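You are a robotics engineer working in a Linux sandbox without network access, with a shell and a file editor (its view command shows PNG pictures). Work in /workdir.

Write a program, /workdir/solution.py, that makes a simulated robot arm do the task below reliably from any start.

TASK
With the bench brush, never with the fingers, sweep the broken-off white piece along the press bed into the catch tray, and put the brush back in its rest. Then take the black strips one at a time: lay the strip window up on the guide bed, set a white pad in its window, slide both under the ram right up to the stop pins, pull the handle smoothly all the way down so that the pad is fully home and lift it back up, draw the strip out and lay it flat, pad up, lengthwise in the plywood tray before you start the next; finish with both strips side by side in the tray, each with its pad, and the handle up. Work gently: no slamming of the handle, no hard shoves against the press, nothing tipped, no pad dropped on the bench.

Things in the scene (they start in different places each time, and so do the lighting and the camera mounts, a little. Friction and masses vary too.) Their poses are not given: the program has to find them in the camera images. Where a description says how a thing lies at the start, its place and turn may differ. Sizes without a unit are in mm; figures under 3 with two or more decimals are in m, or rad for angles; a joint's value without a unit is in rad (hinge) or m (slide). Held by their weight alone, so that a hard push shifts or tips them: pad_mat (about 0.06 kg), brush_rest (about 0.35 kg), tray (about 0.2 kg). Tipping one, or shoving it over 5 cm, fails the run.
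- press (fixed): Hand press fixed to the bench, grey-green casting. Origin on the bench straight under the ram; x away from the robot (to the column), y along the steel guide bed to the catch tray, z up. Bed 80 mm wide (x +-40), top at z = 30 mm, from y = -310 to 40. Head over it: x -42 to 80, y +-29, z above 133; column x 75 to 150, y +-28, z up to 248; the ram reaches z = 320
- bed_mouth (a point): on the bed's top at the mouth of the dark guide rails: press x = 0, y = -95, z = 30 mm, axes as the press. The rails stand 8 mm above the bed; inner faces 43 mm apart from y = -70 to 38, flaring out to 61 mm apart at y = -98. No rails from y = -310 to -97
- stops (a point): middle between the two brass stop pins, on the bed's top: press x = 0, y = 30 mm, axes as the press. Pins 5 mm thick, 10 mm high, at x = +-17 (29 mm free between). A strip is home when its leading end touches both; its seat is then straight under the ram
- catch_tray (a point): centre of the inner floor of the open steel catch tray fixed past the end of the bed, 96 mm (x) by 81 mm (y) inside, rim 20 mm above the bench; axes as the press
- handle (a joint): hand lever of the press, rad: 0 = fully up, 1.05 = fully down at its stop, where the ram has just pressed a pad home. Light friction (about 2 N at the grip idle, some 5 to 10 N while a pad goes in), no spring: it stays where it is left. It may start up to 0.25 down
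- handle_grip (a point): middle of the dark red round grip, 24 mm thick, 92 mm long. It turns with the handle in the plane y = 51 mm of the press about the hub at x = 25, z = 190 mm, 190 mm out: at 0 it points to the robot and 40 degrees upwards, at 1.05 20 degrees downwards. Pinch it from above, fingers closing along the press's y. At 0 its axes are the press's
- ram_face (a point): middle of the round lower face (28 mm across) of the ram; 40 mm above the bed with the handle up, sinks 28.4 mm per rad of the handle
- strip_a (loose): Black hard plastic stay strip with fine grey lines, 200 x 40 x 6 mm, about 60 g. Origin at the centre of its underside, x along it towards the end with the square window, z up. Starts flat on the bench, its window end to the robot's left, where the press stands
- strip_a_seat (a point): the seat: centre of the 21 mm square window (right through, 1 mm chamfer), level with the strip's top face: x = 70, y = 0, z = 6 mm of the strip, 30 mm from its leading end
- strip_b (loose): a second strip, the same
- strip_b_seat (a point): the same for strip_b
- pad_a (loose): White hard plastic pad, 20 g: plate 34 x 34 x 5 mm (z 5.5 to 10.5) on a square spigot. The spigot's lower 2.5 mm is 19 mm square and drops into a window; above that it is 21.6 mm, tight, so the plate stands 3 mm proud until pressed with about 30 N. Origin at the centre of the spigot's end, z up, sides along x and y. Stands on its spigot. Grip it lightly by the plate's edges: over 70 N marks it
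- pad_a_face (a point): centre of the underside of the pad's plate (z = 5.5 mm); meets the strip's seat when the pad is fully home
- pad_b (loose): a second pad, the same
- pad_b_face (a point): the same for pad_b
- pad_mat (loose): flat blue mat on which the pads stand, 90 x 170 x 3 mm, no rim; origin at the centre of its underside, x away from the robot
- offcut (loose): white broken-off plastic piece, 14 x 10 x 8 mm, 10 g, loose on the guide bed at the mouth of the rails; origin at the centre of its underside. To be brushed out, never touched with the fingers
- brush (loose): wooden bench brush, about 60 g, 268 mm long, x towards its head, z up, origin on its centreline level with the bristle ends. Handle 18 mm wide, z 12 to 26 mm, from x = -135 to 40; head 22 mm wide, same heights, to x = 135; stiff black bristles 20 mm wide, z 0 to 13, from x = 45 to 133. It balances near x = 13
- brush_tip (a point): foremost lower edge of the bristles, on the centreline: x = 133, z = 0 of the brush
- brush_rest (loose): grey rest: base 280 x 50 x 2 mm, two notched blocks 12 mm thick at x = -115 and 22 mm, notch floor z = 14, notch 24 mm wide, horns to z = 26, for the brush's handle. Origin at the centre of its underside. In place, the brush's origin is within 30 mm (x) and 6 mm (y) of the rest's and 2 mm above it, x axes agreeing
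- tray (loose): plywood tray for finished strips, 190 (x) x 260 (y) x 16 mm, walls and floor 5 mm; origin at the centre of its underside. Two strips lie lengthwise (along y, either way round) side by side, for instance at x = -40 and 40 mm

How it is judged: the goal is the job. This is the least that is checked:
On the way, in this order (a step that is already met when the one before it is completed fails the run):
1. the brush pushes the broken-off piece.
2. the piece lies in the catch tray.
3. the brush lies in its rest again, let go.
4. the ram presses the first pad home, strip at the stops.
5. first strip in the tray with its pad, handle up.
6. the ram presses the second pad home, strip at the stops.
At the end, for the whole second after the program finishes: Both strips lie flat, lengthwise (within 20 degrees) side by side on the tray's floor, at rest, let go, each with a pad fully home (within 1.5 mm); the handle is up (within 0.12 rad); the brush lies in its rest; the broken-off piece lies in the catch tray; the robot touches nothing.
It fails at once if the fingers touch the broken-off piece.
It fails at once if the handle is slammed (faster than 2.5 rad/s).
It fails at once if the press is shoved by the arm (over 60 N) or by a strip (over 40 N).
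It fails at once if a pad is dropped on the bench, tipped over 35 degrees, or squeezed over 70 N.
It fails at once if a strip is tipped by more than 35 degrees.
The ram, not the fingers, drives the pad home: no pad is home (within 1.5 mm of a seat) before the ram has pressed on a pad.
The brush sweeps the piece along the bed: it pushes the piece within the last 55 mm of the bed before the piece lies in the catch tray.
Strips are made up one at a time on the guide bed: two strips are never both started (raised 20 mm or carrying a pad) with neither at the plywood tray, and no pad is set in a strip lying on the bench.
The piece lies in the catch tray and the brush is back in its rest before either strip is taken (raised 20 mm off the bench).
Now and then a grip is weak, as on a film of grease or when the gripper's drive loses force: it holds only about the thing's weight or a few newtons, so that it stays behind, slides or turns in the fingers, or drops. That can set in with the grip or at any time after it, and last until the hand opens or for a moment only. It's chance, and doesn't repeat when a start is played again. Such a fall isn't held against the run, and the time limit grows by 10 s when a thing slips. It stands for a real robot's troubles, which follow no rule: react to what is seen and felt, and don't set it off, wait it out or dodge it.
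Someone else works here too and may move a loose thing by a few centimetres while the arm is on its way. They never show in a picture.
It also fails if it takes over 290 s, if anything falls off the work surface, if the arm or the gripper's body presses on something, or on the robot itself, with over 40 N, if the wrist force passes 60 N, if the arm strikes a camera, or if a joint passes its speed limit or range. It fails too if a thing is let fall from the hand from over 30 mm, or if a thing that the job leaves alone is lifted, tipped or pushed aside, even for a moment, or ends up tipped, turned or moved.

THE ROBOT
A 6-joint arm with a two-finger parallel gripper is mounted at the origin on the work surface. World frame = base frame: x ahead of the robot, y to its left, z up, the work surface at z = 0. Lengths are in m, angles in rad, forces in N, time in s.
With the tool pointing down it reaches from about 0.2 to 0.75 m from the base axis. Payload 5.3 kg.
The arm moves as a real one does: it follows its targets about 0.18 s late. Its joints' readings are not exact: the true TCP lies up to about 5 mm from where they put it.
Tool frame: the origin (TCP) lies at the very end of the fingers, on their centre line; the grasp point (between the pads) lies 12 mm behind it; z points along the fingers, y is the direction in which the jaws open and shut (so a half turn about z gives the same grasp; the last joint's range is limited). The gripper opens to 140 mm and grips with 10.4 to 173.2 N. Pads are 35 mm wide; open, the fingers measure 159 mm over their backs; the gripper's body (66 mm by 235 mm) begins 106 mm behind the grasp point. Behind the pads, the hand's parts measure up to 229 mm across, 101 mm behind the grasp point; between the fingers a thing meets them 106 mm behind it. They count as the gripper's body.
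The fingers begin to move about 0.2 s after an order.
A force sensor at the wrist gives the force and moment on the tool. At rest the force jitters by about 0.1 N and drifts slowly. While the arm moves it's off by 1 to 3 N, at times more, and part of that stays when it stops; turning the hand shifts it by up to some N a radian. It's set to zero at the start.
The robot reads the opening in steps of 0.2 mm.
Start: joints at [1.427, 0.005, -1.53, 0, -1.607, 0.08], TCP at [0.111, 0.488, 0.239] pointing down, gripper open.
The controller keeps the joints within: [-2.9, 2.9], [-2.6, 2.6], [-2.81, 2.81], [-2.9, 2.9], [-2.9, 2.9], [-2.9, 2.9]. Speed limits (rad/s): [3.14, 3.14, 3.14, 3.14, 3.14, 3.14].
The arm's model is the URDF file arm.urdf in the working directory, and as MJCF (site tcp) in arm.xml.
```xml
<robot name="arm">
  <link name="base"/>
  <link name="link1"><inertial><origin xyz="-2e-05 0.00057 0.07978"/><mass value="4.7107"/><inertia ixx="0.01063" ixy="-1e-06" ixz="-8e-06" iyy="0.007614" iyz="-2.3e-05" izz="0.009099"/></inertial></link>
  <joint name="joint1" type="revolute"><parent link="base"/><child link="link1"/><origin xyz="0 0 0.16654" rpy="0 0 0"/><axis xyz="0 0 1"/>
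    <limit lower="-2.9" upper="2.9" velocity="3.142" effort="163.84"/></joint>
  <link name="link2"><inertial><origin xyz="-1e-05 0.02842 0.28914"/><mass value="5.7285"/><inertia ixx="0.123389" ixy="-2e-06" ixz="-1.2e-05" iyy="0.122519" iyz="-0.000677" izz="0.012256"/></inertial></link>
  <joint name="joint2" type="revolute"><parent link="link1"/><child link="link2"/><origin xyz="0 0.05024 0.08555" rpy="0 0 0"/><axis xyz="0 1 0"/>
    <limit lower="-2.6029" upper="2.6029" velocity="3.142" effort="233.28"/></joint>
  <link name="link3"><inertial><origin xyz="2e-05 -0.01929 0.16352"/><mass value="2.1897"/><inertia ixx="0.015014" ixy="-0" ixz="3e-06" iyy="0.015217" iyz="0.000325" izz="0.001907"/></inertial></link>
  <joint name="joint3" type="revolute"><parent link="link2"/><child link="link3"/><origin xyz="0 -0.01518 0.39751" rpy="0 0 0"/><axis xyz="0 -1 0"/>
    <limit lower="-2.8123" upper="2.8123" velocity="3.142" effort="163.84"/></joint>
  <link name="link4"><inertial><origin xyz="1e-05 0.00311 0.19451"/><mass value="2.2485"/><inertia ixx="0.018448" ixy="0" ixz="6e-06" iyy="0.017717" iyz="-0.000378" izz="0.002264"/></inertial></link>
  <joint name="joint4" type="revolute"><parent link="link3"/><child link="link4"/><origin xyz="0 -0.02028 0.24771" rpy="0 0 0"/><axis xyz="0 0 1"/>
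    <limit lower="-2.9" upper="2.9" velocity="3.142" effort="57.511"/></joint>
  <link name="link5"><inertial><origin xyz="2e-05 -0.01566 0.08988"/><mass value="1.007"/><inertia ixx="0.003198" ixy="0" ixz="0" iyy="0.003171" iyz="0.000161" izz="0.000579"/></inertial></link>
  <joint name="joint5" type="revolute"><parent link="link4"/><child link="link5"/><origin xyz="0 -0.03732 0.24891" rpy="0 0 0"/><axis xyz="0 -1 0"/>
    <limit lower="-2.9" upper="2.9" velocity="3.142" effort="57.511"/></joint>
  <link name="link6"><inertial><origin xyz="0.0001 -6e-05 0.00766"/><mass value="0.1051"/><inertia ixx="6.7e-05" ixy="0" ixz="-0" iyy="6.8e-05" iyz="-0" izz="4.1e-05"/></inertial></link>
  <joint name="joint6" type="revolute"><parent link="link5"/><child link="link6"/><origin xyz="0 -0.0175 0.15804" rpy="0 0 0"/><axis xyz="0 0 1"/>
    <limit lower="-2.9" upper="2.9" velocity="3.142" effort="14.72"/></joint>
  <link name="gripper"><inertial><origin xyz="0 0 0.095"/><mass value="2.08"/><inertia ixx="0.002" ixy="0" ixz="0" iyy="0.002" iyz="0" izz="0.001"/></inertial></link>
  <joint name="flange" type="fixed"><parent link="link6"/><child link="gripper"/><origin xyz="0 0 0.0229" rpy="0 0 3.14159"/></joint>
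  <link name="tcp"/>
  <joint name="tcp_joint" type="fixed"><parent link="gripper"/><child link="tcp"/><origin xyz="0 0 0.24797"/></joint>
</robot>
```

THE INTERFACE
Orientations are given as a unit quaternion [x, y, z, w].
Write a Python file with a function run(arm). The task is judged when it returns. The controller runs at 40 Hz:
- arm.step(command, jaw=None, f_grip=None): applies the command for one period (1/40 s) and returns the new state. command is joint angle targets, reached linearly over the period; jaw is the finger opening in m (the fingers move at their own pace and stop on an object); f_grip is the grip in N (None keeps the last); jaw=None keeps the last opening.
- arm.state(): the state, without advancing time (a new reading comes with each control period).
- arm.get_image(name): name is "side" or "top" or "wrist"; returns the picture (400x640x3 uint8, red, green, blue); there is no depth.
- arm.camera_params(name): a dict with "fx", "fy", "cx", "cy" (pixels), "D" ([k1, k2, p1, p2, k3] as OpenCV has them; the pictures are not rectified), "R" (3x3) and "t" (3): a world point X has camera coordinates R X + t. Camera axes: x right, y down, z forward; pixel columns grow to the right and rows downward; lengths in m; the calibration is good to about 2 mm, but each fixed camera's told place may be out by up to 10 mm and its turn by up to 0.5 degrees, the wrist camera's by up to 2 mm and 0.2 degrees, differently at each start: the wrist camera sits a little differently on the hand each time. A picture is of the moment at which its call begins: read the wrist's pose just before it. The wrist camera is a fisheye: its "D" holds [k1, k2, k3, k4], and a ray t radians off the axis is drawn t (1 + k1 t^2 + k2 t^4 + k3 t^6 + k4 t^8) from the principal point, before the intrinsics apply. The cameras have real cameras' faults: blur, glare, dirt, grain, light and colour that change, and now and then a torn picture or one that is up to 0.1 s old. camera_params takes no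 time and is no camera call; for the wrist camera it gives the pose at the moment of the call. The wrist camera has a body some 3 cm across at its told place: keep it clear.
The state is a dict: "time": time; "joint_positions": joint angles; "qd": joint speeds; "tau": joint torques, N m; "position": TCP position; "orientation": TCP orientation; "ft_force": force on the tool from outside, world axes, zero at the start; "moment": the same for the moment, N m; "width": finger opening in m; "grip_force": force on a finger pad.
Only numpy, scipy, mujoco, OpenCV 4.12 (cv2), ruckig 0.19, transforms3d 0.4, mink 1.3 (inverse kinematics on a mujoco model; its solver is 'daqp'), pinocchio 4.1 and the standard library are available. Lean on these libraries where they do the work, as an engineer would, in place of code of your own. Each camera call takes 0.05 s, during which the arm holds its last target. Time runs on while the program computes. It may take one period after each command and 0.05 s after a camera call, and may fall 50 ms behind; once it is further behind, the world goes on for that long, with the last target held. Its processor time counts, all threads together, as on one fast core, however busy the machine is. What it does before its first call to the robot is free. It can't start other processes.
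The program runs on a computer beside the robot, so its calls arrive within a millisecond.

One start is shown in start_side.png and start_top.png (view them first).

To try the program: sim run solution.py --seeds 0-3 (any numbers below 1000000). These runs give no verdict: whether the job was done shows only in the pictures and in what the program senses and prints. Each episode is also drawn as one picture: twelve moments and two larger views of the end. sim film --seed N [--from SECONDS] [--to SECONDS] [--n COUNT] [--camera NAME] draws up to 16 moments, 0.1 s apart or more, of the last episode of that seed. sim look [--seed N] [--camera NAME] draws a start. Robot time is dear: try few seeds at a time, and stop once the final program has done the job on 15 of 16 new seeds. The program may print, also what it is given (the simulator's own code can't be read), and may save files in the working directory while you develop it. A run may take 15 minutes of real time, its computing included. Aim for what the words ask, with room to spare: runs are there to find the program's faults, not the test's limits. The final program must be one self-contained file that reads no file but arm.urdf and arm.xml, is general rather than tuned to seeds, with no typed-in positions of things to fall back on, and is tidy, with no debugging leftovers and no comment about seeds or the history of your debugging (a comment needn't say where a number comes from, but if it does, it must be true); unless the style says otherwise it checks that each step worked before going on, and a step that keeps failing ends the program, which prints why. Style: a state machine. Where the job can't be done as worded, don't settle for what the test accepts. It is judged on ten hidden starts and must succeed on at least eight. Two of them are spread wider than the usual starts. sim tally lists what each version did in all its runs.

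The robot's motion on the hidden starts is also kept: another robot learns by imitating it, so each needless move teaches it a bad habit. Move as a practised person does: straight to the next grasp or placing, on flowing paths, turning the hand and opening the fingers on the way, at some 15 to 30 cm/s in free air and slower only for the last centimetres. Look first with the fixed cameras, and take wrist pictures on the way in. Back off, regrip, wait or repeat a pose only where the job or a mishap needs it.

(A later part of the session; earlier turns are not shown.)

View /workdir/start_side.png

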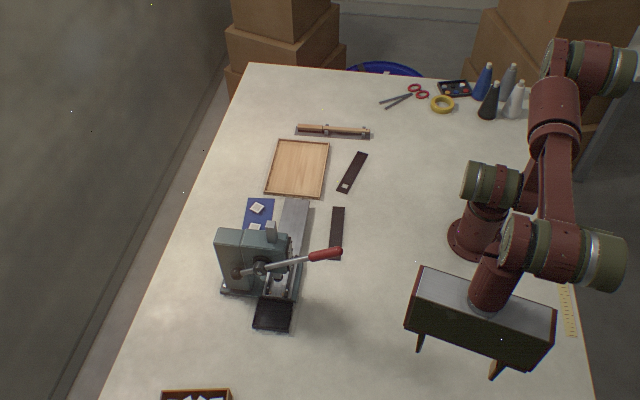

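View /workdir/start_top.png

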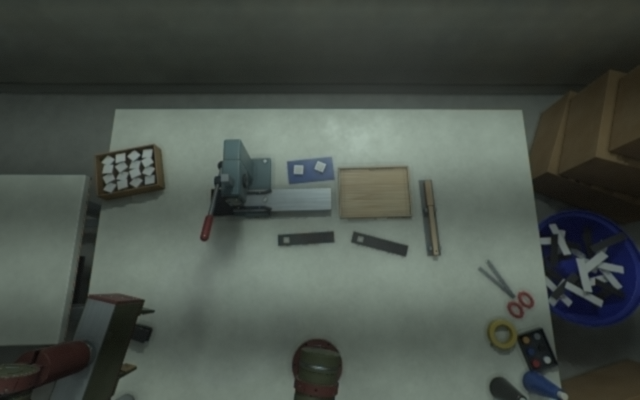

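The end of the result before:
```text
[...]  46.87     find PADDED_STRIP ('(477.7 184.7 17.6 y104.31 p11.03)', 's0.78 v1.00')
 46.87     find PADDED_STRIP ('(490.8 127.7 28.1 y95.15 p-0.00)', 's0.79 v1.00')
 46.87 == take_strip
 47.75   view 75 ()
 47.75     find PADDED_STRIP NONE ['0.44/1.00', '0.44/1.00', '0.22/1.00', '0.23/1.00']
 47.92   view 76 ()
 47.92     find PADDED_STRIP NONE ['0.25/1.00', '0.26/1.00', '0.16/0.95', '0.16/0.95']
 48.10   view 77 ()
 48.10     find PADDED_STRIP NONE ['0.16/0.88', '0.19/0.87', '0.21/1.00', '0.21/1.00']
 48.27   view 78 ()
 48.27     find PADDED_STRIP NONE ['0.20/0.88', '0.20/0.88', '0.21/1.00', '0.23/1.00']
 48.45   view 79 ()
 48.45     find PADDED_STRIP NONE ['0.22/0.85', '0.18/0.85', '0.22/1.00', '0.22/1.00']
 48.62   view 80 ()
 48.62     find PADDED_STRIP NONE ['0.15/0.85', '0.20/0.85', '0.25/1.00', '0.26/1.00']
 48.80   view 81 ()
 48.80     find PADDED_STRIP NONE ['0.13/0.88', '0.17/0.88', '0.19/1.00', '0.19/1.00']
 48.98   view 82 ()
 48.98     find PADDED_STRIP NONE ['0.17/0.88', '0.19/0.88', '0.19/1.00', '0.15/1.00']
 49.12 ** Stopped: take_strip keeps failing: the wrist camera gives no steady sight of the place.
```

```bash
cd /workdir; python dev/log.py 1 7 9 12 19 25 27 29 34 37; cp pics/a.png pics/b.png; python dev/log.py 1 38 39 40 43 44 53 54 56 58
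```

View /workdir/pics/b.png

View /workdir/pics/a.png

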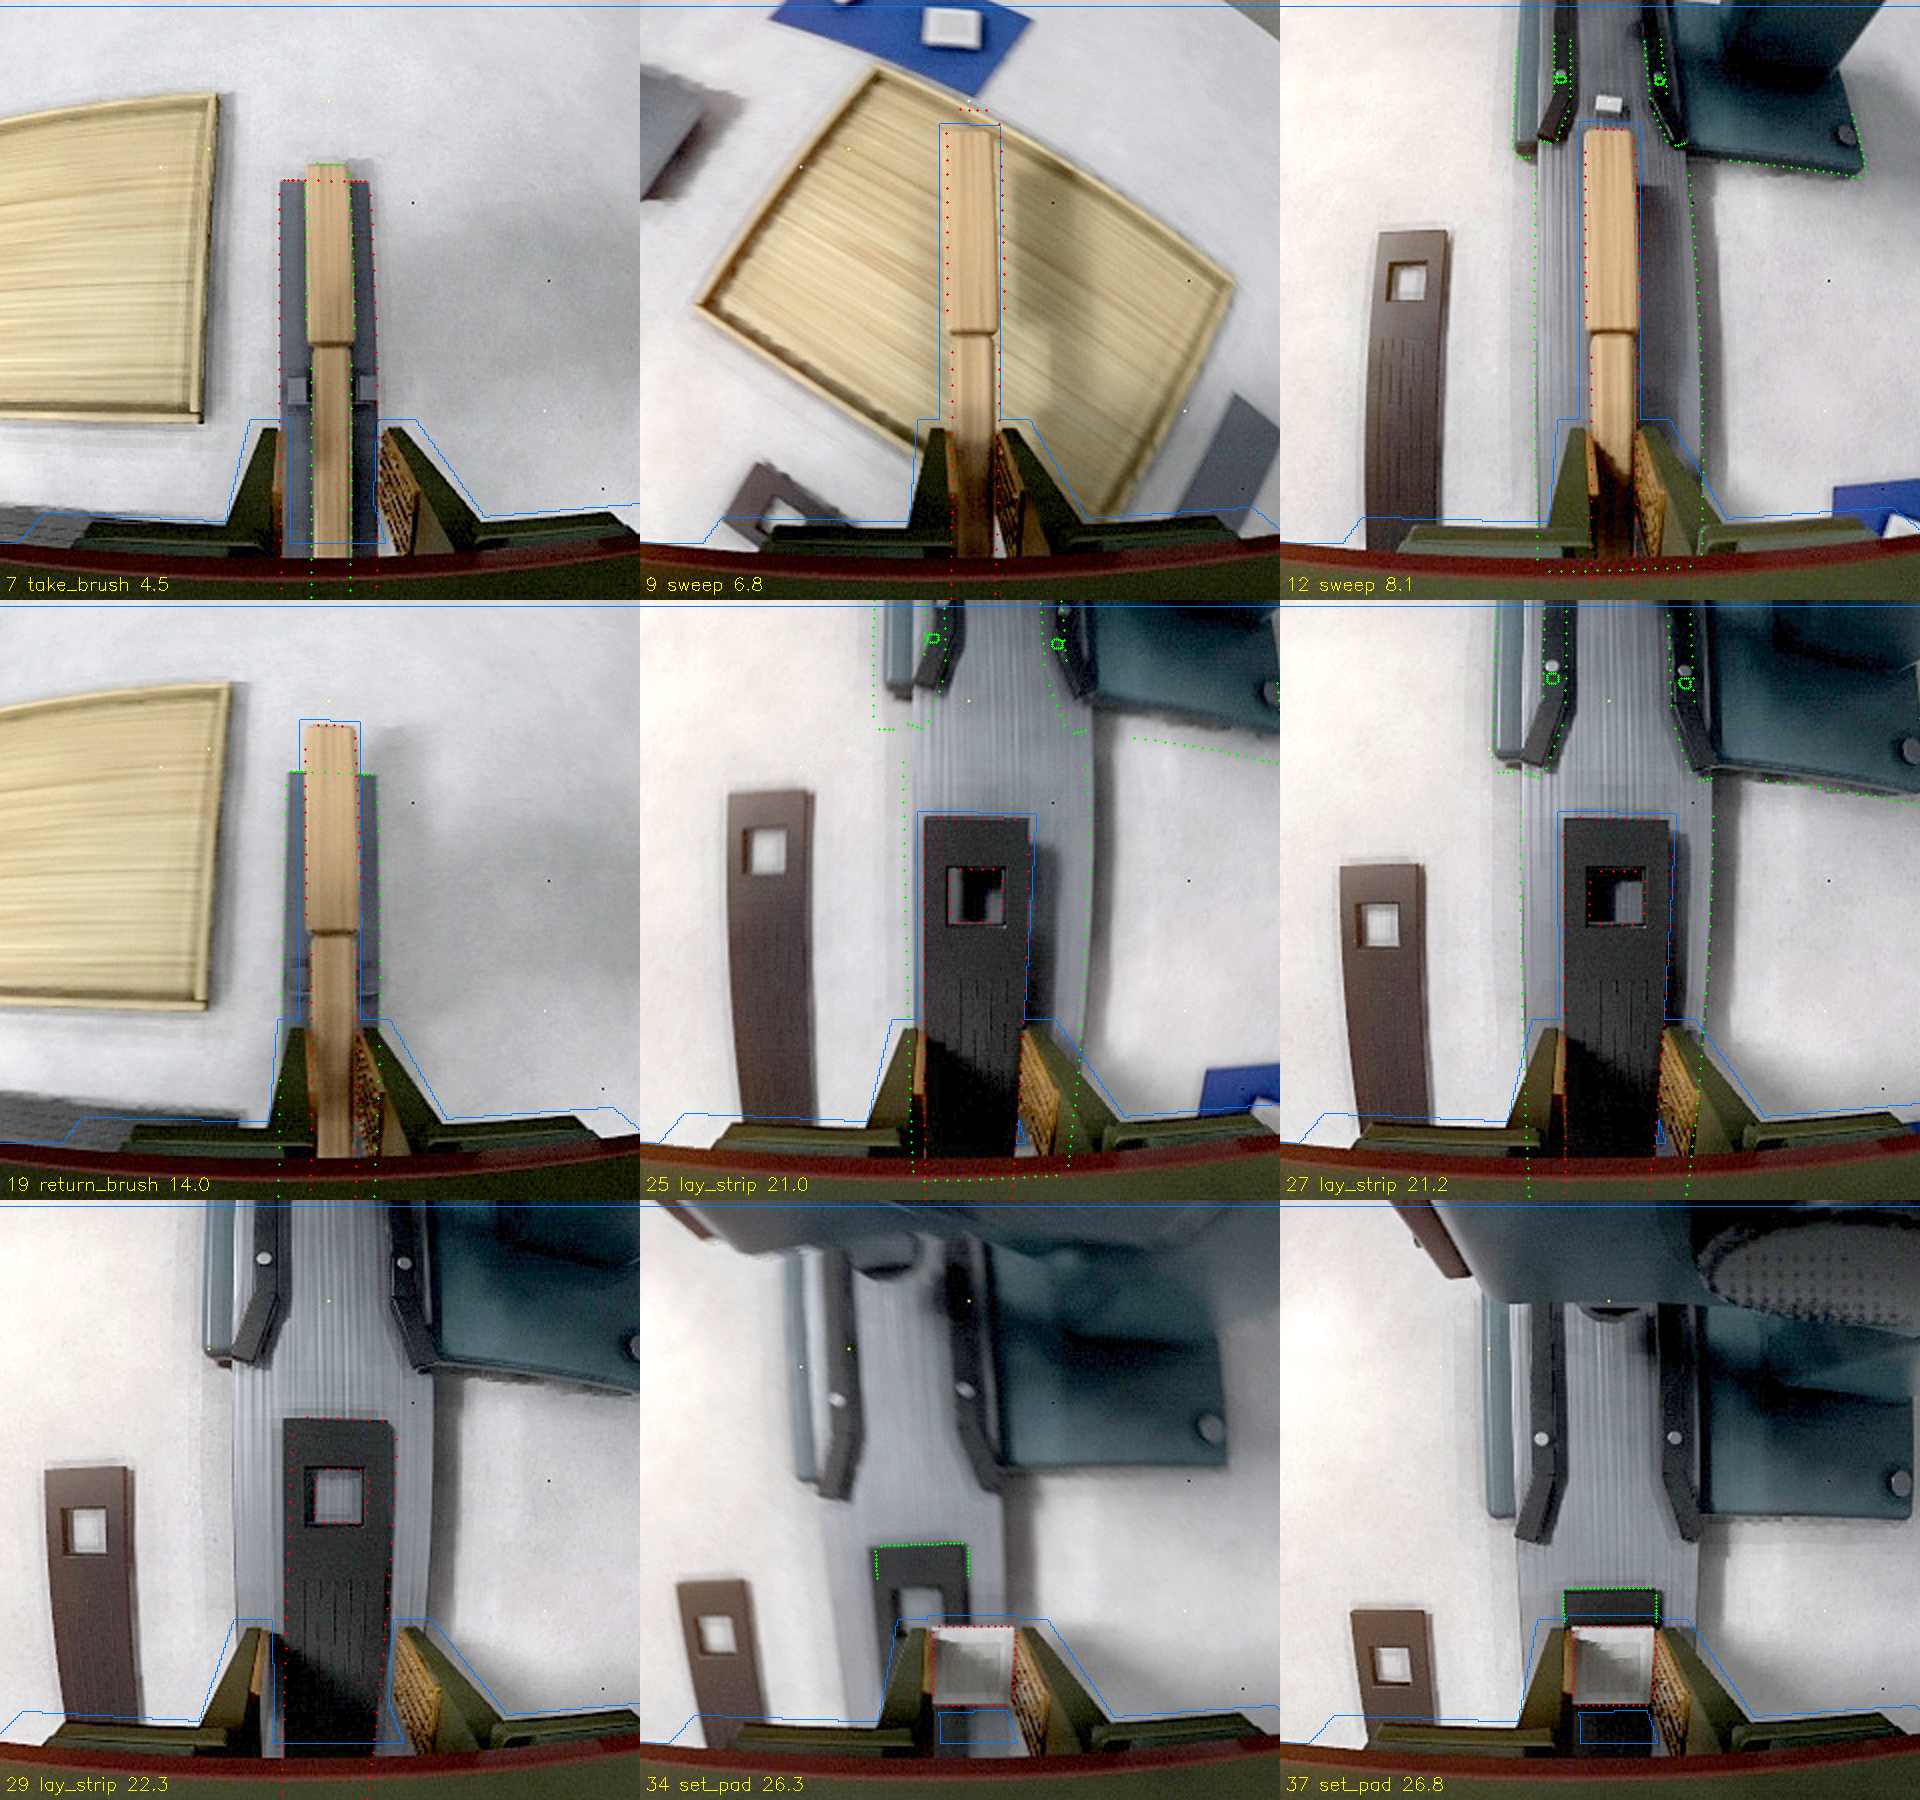

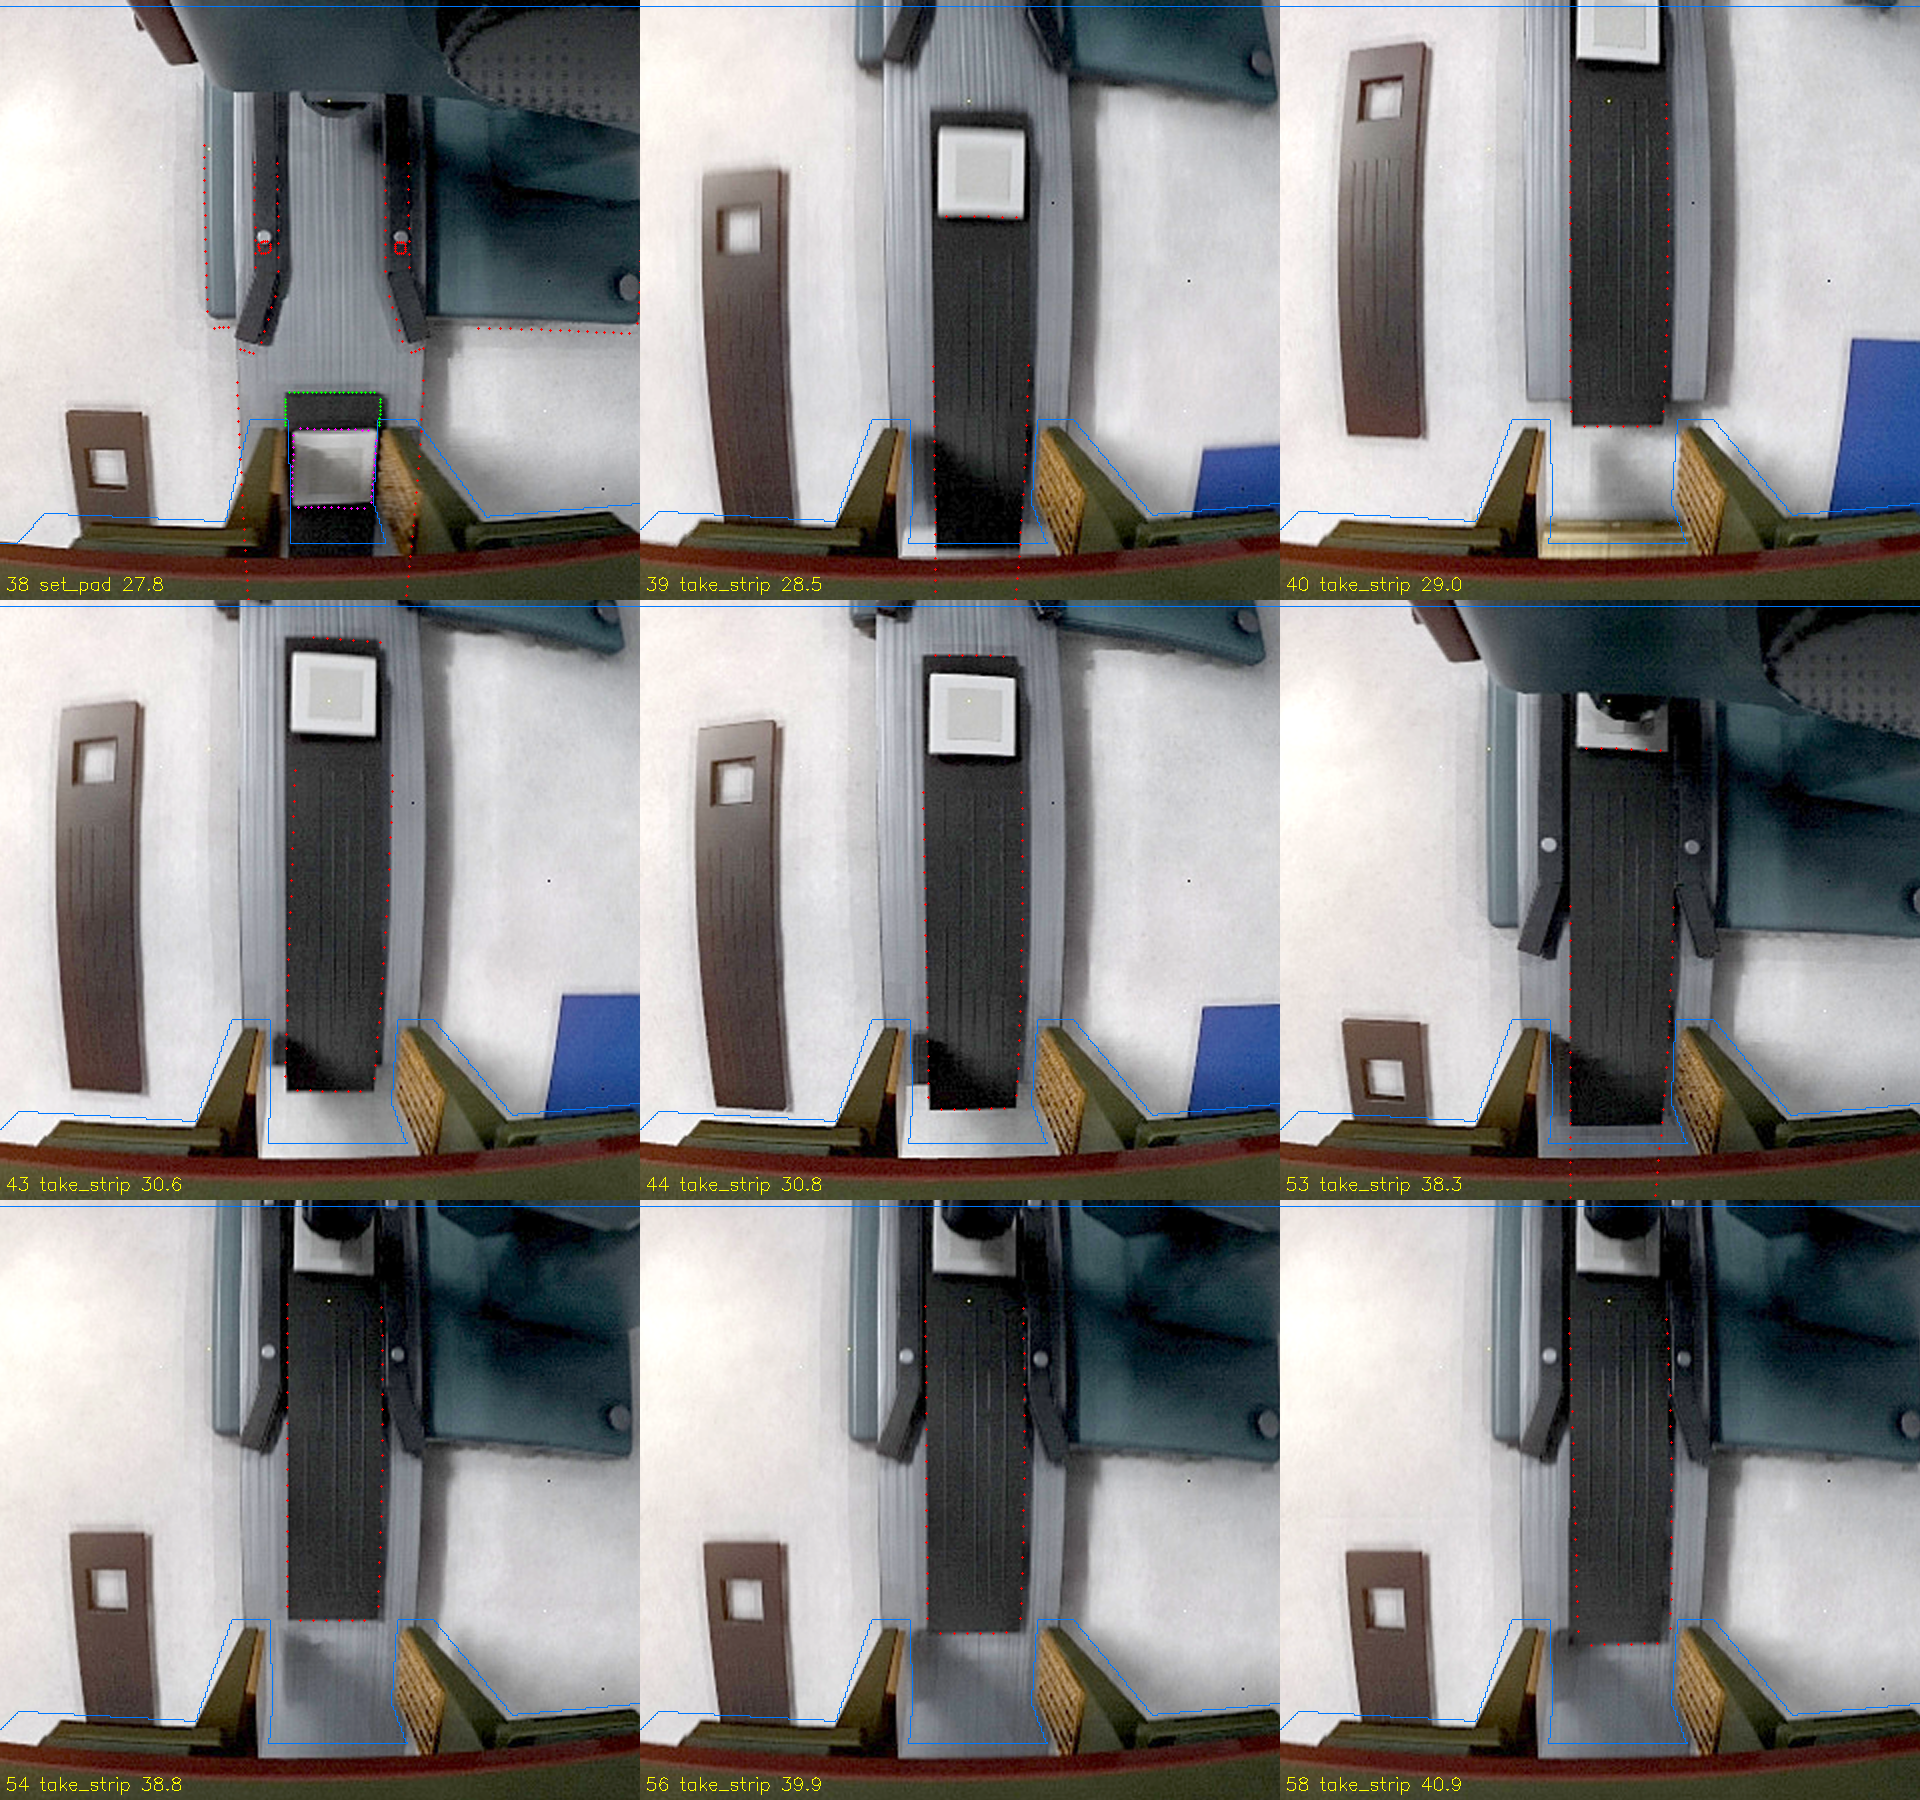

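```bash
cd /workdir; cat > dev/tk.py <<'E'
import sys,numpy as np;sys.path.insert(0,'/workdir/dev')
from log import load
np.set_printoptions(precision=1,suppress=True,linewidth=200,floatmode='fixed')
T=load(sys.argv[1])['ticks'];a,b=map(float,sys.argv[2:4]);k=int(sys.argv[4]) if len(sys.argv)>4 else 1
for t in [t for t in T if a<=t[0]<=b][::k]: print('%.2f'%t[0],t[1][:8],t[2][:3]*1e3,np.degrees(t[2][3:]),'err',(t[3]-t[2][:3])*1e3,'F',t[4],'w %.1f g %.1f'%(t[5]*1e3,t[6]))
E
python dev/tk.py 1 26.1 27.9; python dev/tk.py 1 17.4 19 2;python dev/tk.py 1 36.5 38 3
```

```text
26.11 set_pad [571.1 172.2  50.1] [86.8  0.0] err [ 15.0 -13.2   3.2] F [ 1.2  0.4 -0.2] w 33.7 g 20.0
26.13 set_pad [566.6 176.3  50.1] [87.2  0.0] err [ 15.0 -13.2   3.1] F [-0.0 -0.5 -0.6] w 33.7 g 20.0
26.16 set_pad [562.2 180.3  50.1] [87.7  0.0] err [ 15.0 -13.1   3.2] F [ 0.5 -0.6 -0.6] w 33.7 g 20.0
26.18 set_pad [557.8 184.2  49.9] [88.1  0.0] err [ 14.9 -13.1   3.3] F [ 0.5 -0.2 -0.3] w 33.7 g 20.0
26.21 set_pad [553.6 188.0  49.6] [88.5  0.0] err [ 14.6 -12.8   3.6] F [ 1.1  0.4 -0.5] w 33.7 g 20.0
26.23 set_pad [549.7 191.5  49.0] [88.9  0.0] err [ 14.2 -12.4   4.2] F [ 0.6  0.0 -0.2] w 33.7 g 20.0
26.26 set_pad [546.1 194.8  48.1] [89.2  0.0] err [ 13.6 -11.7   4.9] F [ 0.6  0.0 -0.0] w 33.7 g 20.0
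26.28 set_pad [542.8 197.7  47.2] [89.5  0.0] err [ 12.7 -10.9   5.5] F [-0.0  0.4  0.0] w 33.7 g 20.0
26.31 set_pad [540.0 200.2  46.3] [89.8  0.0] err [11.6 -9.8  5.9] F [ 0.3  1.1 -0.4] w 33.7 g 20.0
26.38 set_pad [533.9 205.4  44.7] [90.4  0.0] err [ 8.1 -6.2  5.2] F [-1.7  1.7 -0.4] w 33.7 g 20.0
26.41 set_pad [532.6 206.4  44.6] [90.6  0.0] err [ 7.0 -5.0  4.4] F [-1.0  0.5 -0.7] w 33.7 g 20.0
26.43 set_pad [531.8 207.0  44.6] [90.7  0.0] err [ 5.6 -3.7  3.6] F [-1.0  1.5 -1.4] w 33.7 g 20.0
26.46 set_pad [531.3 207.4  44.6] [90.8  0.0] err [ 4.2 -2.6  2.9] F [-1.2  2.2 -1.1] w 33.7 g 20.0
26.48 set_pad [531.1 207.6  44.6] [90.8  0.0] err [ 2.9 -1.7  2.3] F [-1.3  1.7 -1.2] w 33.7 g 20.0
26.56 set_pad [530.7 208.0  44.6] [90.8  0.0] err [ 1.0 -0.4  1.4] F [-0.5  0.4 -0.7] w 33.7 g 20.0
26.58 set_pad [530.3 208.3  44.6] [90.9  0.0] err [ 1.0 -0.6  1.2] F [ 0.0  0.5 -0.5] w 33.7 g 20.0
26.61 set_pad [529.9 208.7  44.6] [90.9  0.0] err [ 1.2 -0.7  1.1] F [ 0.4  0.2 -0.4] w 33.7 g 20.0
26.63 set_pad [529.5 209.1  44.6] [91.0  0.0] err [ 1.3 -0.9  0.9] F [ 0.4 -0.0 -0.2] w 33.7 g 20.0
26.66 set_pad [529.3 209.3  44.6] [91.0  0.0] err [ 1.2 -0.9  0.7] F [ 0.4  0.1 -0.2] w 33.7 g 20.0
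26.73 set_pad [528.9 209.0  44.6] [91.1  0.0] err [ 0.7 -0.0  0.4] F [-0.1  0.1  0.0] w 33.7 g 20.0
26.76 set_pad [528.7 208.6  44.6] [91.1  0.0] err [0.7 0.5 0.4] F [ 0.1  0.6 -0.1] w 33.7 g 20.0
26.78 set_pad [528.4 208.2  44.6] [91.2  0.0] err [0.8 0.9 0.3] F [ 0.3  0.8 -0.0] w 33.7 g 20.0
26.81 set_pad [528.1 207.8  44.6] [91.2  0.0] err [0.8 1.2 0.2] F [ 0.7 -0.4  0.0] w 33.7 g 20.0
26.83 set_pad [528.0 207.6  44.6] [91.3  0.0] err [0.6 1.3 0.2] F [-0.0  0.6 -0.0] w 33.7 g 20.0
26.91 set_pad [527.9 207.5  43.8] [91.4  0.0] err [-0.2  0.9  0.8] F [ 0.0 -0.1  0.1] w 33.7 g 20.0
26.93 set_pad [527.9 207.5  43.1] [91.4  0.0] err [-0.3  0.8  1.6] F [-0.2  0.2  0.5] w 33.7 g 20.0
26.96 set_pad [527.9 207.5  42.2] [91.5  0.0] err [-0.4  0.8  2.3] F [-0.1  0.1  0.8] w 33.7 g 20.0
26.98 set_pad [527.9 207.5  41.2] [91.5  0.0] err [-0.4  0.8  2.9] F [0.2 0.3 0.0] w 33.7 g 20.0
27.01 set_pad [527.9 207.5  40.3] [91.5  0.0] err [-0.2  0.9  3.5] F [0.2 0.3 0.2] w 33.7 g 20.0
27.03 set_pad [527.9 207.5  39.5] [91.5  0.0] err [-0.1  0.9  3.8] F [0.1 0.5 0.1] w 33.7 g 20.0
27.06 set_pad [527.9 207.5  39.1] [91.5  0.0] err [0.0 1.0 3.8] F [ 0.2  0.6 -0.1] w 33.7 g 20.0
27.08 set_pad [527.9 207.5  38.8] [91.5  0.0] err [0.1 1.0 3.6] F [ 0.3  0.1 -0.3] w 33.7 g 20.0
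27.11 set_pad [527.9 207.5  38.6] [91.5  0.0] err [0.2 1.1 3.4] F [ 0.2 -0.1 -0.3] w 33.7 g 20.0
27.13 set_pad [527.9 207.5  38.5] [91.5  0.0] err [0.3 1.2 3.3] F [ 0.4 -0.0 -0.3] w 33.7 g 20.0
27.16 set_pad [527.9 207.5  38.3] [91.5  0.0] err [0.3 1.2 3.2] F [ 0.4  0.1 -0.3] w 33.7 g 20.0
27.18 set_pad [527.9 207.5  38.2] [91.5  0.0] err [0.4 1.2 3.3] F [ 0.1  0.0 -0.3] w 33.7 g 20.0
27.21 set_pad [527.9 207.5  38.0] [91.5  0.0] err [0.5 1.2 3.3] F [ 0.3  0.0 -0.3] w 33.7 g 20.0
27.23 set_pad [527.9 207.5  37.9] [91.5  0.0] err [0.5 1.3 3.4] F [ 0.3  0.1 -0.1] w 33.7 g 20.0
27.26 set_pad [527.9 207.5  37.7] [91.5  0.0] err [0.6 1.2 3.4] F [ 0.2  0.0 -0.2] w 33.7 g 20.0
27.28 set_pad [527.9 207.5  37.6] [91.5  0.0] err [0.6 1.3 3.5] F [ 0.2  0.0 -0.2] w 33.7 g 20.0
27.31 set_pad [527.9 207.5  37.4] [91.5  0.0] err [0.7 1.3 3.6] F [ 0.3  0.0 -0.2] w 33.7 g 20.0
27.33 set_pad [527.9 207.5  37.3] [91.5  0.0] err [0.7 1.3 3.6] F [ 0.3  0.1 -0.2] w 33.7 g 20.0
27.36 set_pad [527.9 207.5  37.1] [91.5  0.0] err [0.7 1.3 3.7] F [ 0.2  0.1 -0.1] w 33.7 g 20.0
27.38 set_pad [527.9 207.5  37.0] [91.5  0.0] err [0.7 1.4 3.7] F [0.5 0.3 0.7] w 33.7 g 20.0
27.41 set_pad [527.9 207.5  36.8] [91.5  0.0] err [0.8 1.4 3.6] F [0.3 0.3 0.2] w 33.7 g 20.0
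27.43 set_pad [527.9 207.5  36.7] [91.5  0.0] err [0.7 1.3 3.4] F [ 0.2  0.3 -0.2] w 33.7 g 20.0
27.46 set_pad [527.9 207.5  36.5] [91.5  0.0] err [0.6 1.3 3.2] F [ 0.0  0.2 -0.4] w 33.7 g 20.0
27.48 set_pad [527.9 207.5  36.4] [91.5  0.0] err [0.5 1.2 2.9] F [ 0.2  0.1 -0.2] w 33.7 g 20.0
27.51 set_pad [527.9 207.5  36.2] [91.5  0.0] err [0.5 1.2 2.7] F [ 0.2 -0.1  3.5] w 33.7 g 20.0
27.53 set_pad [528.4 208.8  38.9] [91.5 -0.1] err [ 0.0  0.0 -0.2] F [-0.0 -0.1  7.4] w 33.7 g 20.0
27.56 set_pad [528.4 208.8  38.9] [91.5 -0.1] err [ 0.0 -0.0 -0.3] F [ 0.5 -0.0  8.9] w 33.7 g 20.0
27.58 set_pad [528.4 208.8  38.9] [91.5 -0.1] err [ 0.0  0.0 -0.3] F [0.5 0.3 9.0] w 33.7 g 20.0
27.61 set_pad [528.4 208.8  38.9] [91.5 -0.1] err [-0.0 -0.0 -0.4] F [0.7 0.3 8.7] w 33.7 g 20.0
27.63 set_pad [528.4 208.8  38.9] [91.5 -0.1] err [-0.0  0.0 -0.4] F [0.6 0.2 8.4] w 33.7 g 20.0
27.66 set_pad [528.4 208.8  38.9] [91.5 -0.1] err [ 0.0  0.0 -0.4] F [0.5 0.1 8.2] w 33.7 g 20.0
27.68 set_pad [528.4 208.8  38.9] [91.5 -0.1] err [ 0.0  0.0 -0.4] F [0.5 0.1 8.4] w 33.7 g 20.0
27.71 set_pad [528.4 208.8  38.9] [91.5 -0.1] err [ 0.0 -0.0 -0.4] F [0.6 0.2 8.3] w 33.7 g 20.0
27.73 set_pad [528.4 208.8  38.9] [91.5 -0.1] err [-0.2 -0.0 -0.6] F [-1.2 -0.2 -1.2] w 35.9 g 0.0
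27.76 set_pad [528.4 208.8  38.9] [91.5 -0.1] err [-0.1 -0.0 -0.7] F [1.3 0.4 0.8] w 40.3 g 0.0
27.83 take_str [528.4 208.3  39.4] [91.5 -0.1] err [-0.4  0.4 -1.6] F [0.1 0.2 0.0] w 52.6 g 0.0
27.86 take_str [528.4 207.6  40.0] [91.5 -0.1] err [-0.4  1.0 -2.3] F [ 0.3  0.2 -0.1] w 53.9 g 0.0
27.88 take_str [528.4 206.5  40.8] [91.5 -0.1] err [-0.4  2.1 -3.1] F [-0.6  1.2 -0.1] w 54.8 g 0.0
17.41 take_str [ 398.4 -205.6    5.6] [90.3  0.0] err [0.1 0.1 4.9] F [-0.0 -0.3 -1.4] w 56.1 g 0.0
17.46 take_str [ 398.4 -205.6    4.9] [90.3  0.0] err [-0.1  0.2  2.6] F [ 0.3  0.2 -0.9] w 56.1 g 0.0
17.51 take_str [ 398.4 -205.6    4.5] [90.3  0.0] err [-0.2  0.2  1.3] F [ 0.3  0.2 -1.1] w 56.1 g 0.0
17.56 take_str [ 398.4 -205.6    4.1] [90.3  0.0] err [-0.1  0.1  0.8] F [ 0.2  0.4 -0.5] w 56.1 g 0.0
17.61 take_str [ 398.4 -205.6    3.7] [90.3  0.0] err [0.0 0.0 0.8] F [-0.0  0.3  0.1] w 56.1 g 0.0
17.66 take_str [ 398.4 -205.6    3.3] [90.3  0.0] err [0.1 0.0 0.8] F [ 0.1  0.2 -0.1] w 56.1 g 0.0
17.71 take_str [ 398.4 -205.6    2.9] [90.3  0.0] err [ 0.2 -0.0  0.8] F [ 0.3  0.5 -0.1] w 56.1 g 0.0
17.76 take_str [ 398.4 -205.6    2.5] [90.3  0.0] err [0.2 0.0 0.8] F [0.2 0.4 0.0] w 56.1 g 0.0
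17.81 take_str [ 398.4 -205.6    2.1] [90.3  0.0] err [ 0.2 -0.0  0.8] F [0.2 0.3 0.1] w 56.1 g 0.0
17.86 take_str [ 398.4 -205.6    1.7] [90.3  0.0] err [ 0.2 -0.0  0.8] F [0.5 0.4 0.2] w 56.1 g 0.0
17.91 take_str [ 398.4 -205.6    1.3] [90.3  0.0] err [0.1 0.0 0.7] F [0.3 0.4 0.0] w 56.1 g 0.0
17.96 take_str [ 398.4 -205.6    0.9] [90.3  0.0] err [ 0.1 -0.0  0.7] F [ 0.2  0.4 -0.2] w 56.1 g 0.0
18.01 take_str [ 398.4 -205.6    0.5] [90.3  0.0] err [0.1 0.0 0.7] F [ 0.1  0.3 -0.0] w 56.1 g 0.0
18.06 take_str [ 398.4 -205.6    0.1] [90.3  0.0] err [0.1 0.0 0.7] F [0.3 0.5 0.0] w 56.1 g 0.0
18.11 take_str [ 398.4 -205.6   -0.3] [90.3  0.0] err [0.0 0.0 0.7] F [0.4 0.4 0.0] w 56.1 g 0.0
18.16 take_str [ 398.4 -205.6   -0.7] [90.3  0.0] err [0.1 0.0 0.7] F [0.2 0.1 0.1] w 56.1 g 0.0
18.21 take_str [ 398.4 -205.6   -1.1] [90.3  0.0] err [0.0 0.0 0.7] F [0.3 0.3 0.1] w 56.1 g 0.0
18.26 take_str [ 398.4 -205.6   -1.5] [90.3  0.0] err [0.0 0.0 0.7] F [0.4 0.2 0.2] w 56.1 g 0.0
18.31 take_str [ 398.4 -205.6   -1.9] [90.3  0.0] err [0.0 0.0 0.7] F [ 0.4  0.1 -0.0] w 56.1 g 0.0
18.36 take_str [ 398.4 -205.6   -2.3] [90.3  0.0] err [0.0 0.0 0.7] F [0.2 0.1 0.1] w 56.1 g 0.0
18.41 take_str [ 398.5 -205.6   -1.8] [90.2  0.0] err [-0.0 -0.0 -0.0] F [-1.2  1.8 10.7] w 56.1 g 5.6
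18.46 take_str [ 398.5 -205.6   -1.5] [90.2  0.0] err [-0.0  0.0 -0.4] F [-1.4  1.9 10.7] w 56.1 g 5.2
18.51 take_str [ 398.5 -205.6   -1.1] [90.2  0.0] err [-0.0 -0.0 -0.8] F [-1.4  2.0 10.5] w 56.1 g 5.1
18.56 take_str [ 398.5 -205.6   -1.0] [90.2  0.0] err [-0.0  0.0 -0.8] F [-1.4  1.9 10.5] w 56.1 g 5.3
18.61 take_str [ 398.5 -205.6   -1.0] [90.2  0.0] err [-0.0 -0.0 -0.8] F [-1.3  2.0 10.5] w 56.1 g 5.2
18.66 take_str [ 398.5 -205.6   -1.0] [90.2  0.0] err [-0.0  0.0 -0.8] F [-1.3  2.0 10.6] w 56.1 g 5.2
18.71 take_str [ 398.5 -205.6   -1.0] [90.2  0.0] err [-0.0 -0.1 -0.8] F [-2.6 -0.4 10.1] w 53.9 g 5.0
18.76 take_str [ 398.5 -205.6   -1.0] [90.2  0.0] err [-0.1 -0.2 -0.8] F [-0.8  0.1  7.2] w 43.8 g 3.5
18.81 take_str [ 398.5 -205.6   -1.0] [90.2  0.0] err [-0.1 -0.3 -0.8] F [-0.5  0.2  6.6] w 39.6 g 41.7
18.86 take_str [ 398.5 -205.6   -1.0] [90.2  0.0] err [-0.1 -0.3 -0.8] F [-0.7  0.1  6.6] w 39.6 g 41.5
18.91 lay_stri [ 398.5 -205.6   -0.9] [90.2  0.0] err [-0.1 -0.3 -1.0] F [-0.6  0.1  6.5] w 39.6 g 41.5
18.96 lay_stri [ 398.5 -205.6    0.1] [90.2  0.0] err [-0.1 -0.3 -2.0] F [-0.5  0.1  6.5] w 39.6 g 41.5
36.51 slide_in [529.0 185.6  30.8] [92.3  0.0] err [  1.9 -13.0  -1.1] F [  0.4 -10.5  18.4] w 39.9 g 15.0
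36.58 slide_in [528.6 194.7  30.8] [92.3  0.0] err [  1.9 -12.4  -1.1] F [ -0.2 -10.2  18.5] w 39.9 g 15.0
36.66 slide_in [528.4 200.7  30.8] [92.3  0.0] err [ 1.8 -9.5 -1.1] F [ 0.3 -9.3 18.6] w 39.9 g 15.0
36.73 slide_in [528.3 203.2  30.8] [92.3  0.0] err [ 1.6 -5.6 -1.1] F [ 0.6 -8.7 18.4] w 39.9 g 15.0
36.81 slide_in [528.2 203.9  30.8] [92.3  0.0] err [ 1.4 -3.2 -1.1] F [ 0.4 -9.8 18.1] w 39.9 g 15.0
36.88 slide_in [528.2 204.6  30.8] [92.3  0.0] err [ 1.4 -2.7 -1.1] F [  0.5 -10.6  18.5] w 39.9 g 15.0
36.96 slide_in [528.2 205.3  30.8] [92.3  0.0] err [ 1.4 -2.6 -1.1] F [  0.6 -10.4  19.0] w 39.9 g 15.0
37.03 slide_in [528.1 205.9  30.8] [92.3  0.0] err [ 1.4 -2.7 -1.1] F [  0.5 -10.7  18.7] w 39.9 g 15.0
37.11 slide_in [528.1 206.6  30.8] [92.3  0.0] err [ 1.4 -2.7 -1.1] F [  0.5 -10.4  18.7] w 39.9 g 15.0
37.18 slide_in [528.1 207.3  30.8] [92.3  0.0] err [ 1.4 -2.7 -1.1] F [  0.5 -10.3  18.6] w 39.9 g 15.0
37.26 slide_in [528.1 208.0  30.8] [92.3  0.0] err [ 1.4 -2.8 -1.1] F [  0.3 -10.3  18.7] w 39.9 g 15.0
37.33 slide_in [528.0 208.6  30.8] [92.3  0.0] err [ 1.4 -2.8 -1.1] F [  0.5 -10.3  18.6] w 39.9 g 15.0
37.41 slide_in [528.0 209.3  30.8] [92.3  0.0] err [ 1.4 -2.8 -1.1] F [  0.7 -10.1  18.8] w 39.9 g 15.0
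37.48 slide_in [528.0 210.0  30.8] [92.3  0.0] err [ 1.4 -2.8 -1.1] F [  1.0 -10.3  18.5] w 39.9 g 15.0
37.56 slide_in [528.0 210.7  30.8] [92.3  0.0] err [ 1.4 -2.8 -1.1] F [  0.7 -10.2  18.7] w 39.9 g 15.0
37.63 slide_in [527.9 211.3  30.8] [92.3  0.0] err [ 1.4 -2.8 -1.1] F [  0.8 -10.2  18.7] w 39.9 g 15.0
37.71 slide_in [527.9 212.0  30.8] [92.3  0.0] err [ 1.4 -2.8 -1.1] F [  0.5 -10.3  18.5] w 39.9 g 15.0
37.78 slide_in [527.9 212.7  30.8] [92.3  0.0] err [ 1.4 -2.8 -1.1] F [  0.7 -10.3  18.6] w 39.9 g 15.0
37.86 slide_in [527.8 213.3  30.8] [92.3  0.0] err [ 1.4 -2.8 -1.2] F [  0.7 -10.4  18.6] w 39.9 g 15.0
37.93 slide_in [527.8 213.4  30.8] [92.3  0.0] err [ 1.4 -2.2 -1.1] F [  0.5 -10.1  18.6] w 39.9 g 15.0
```

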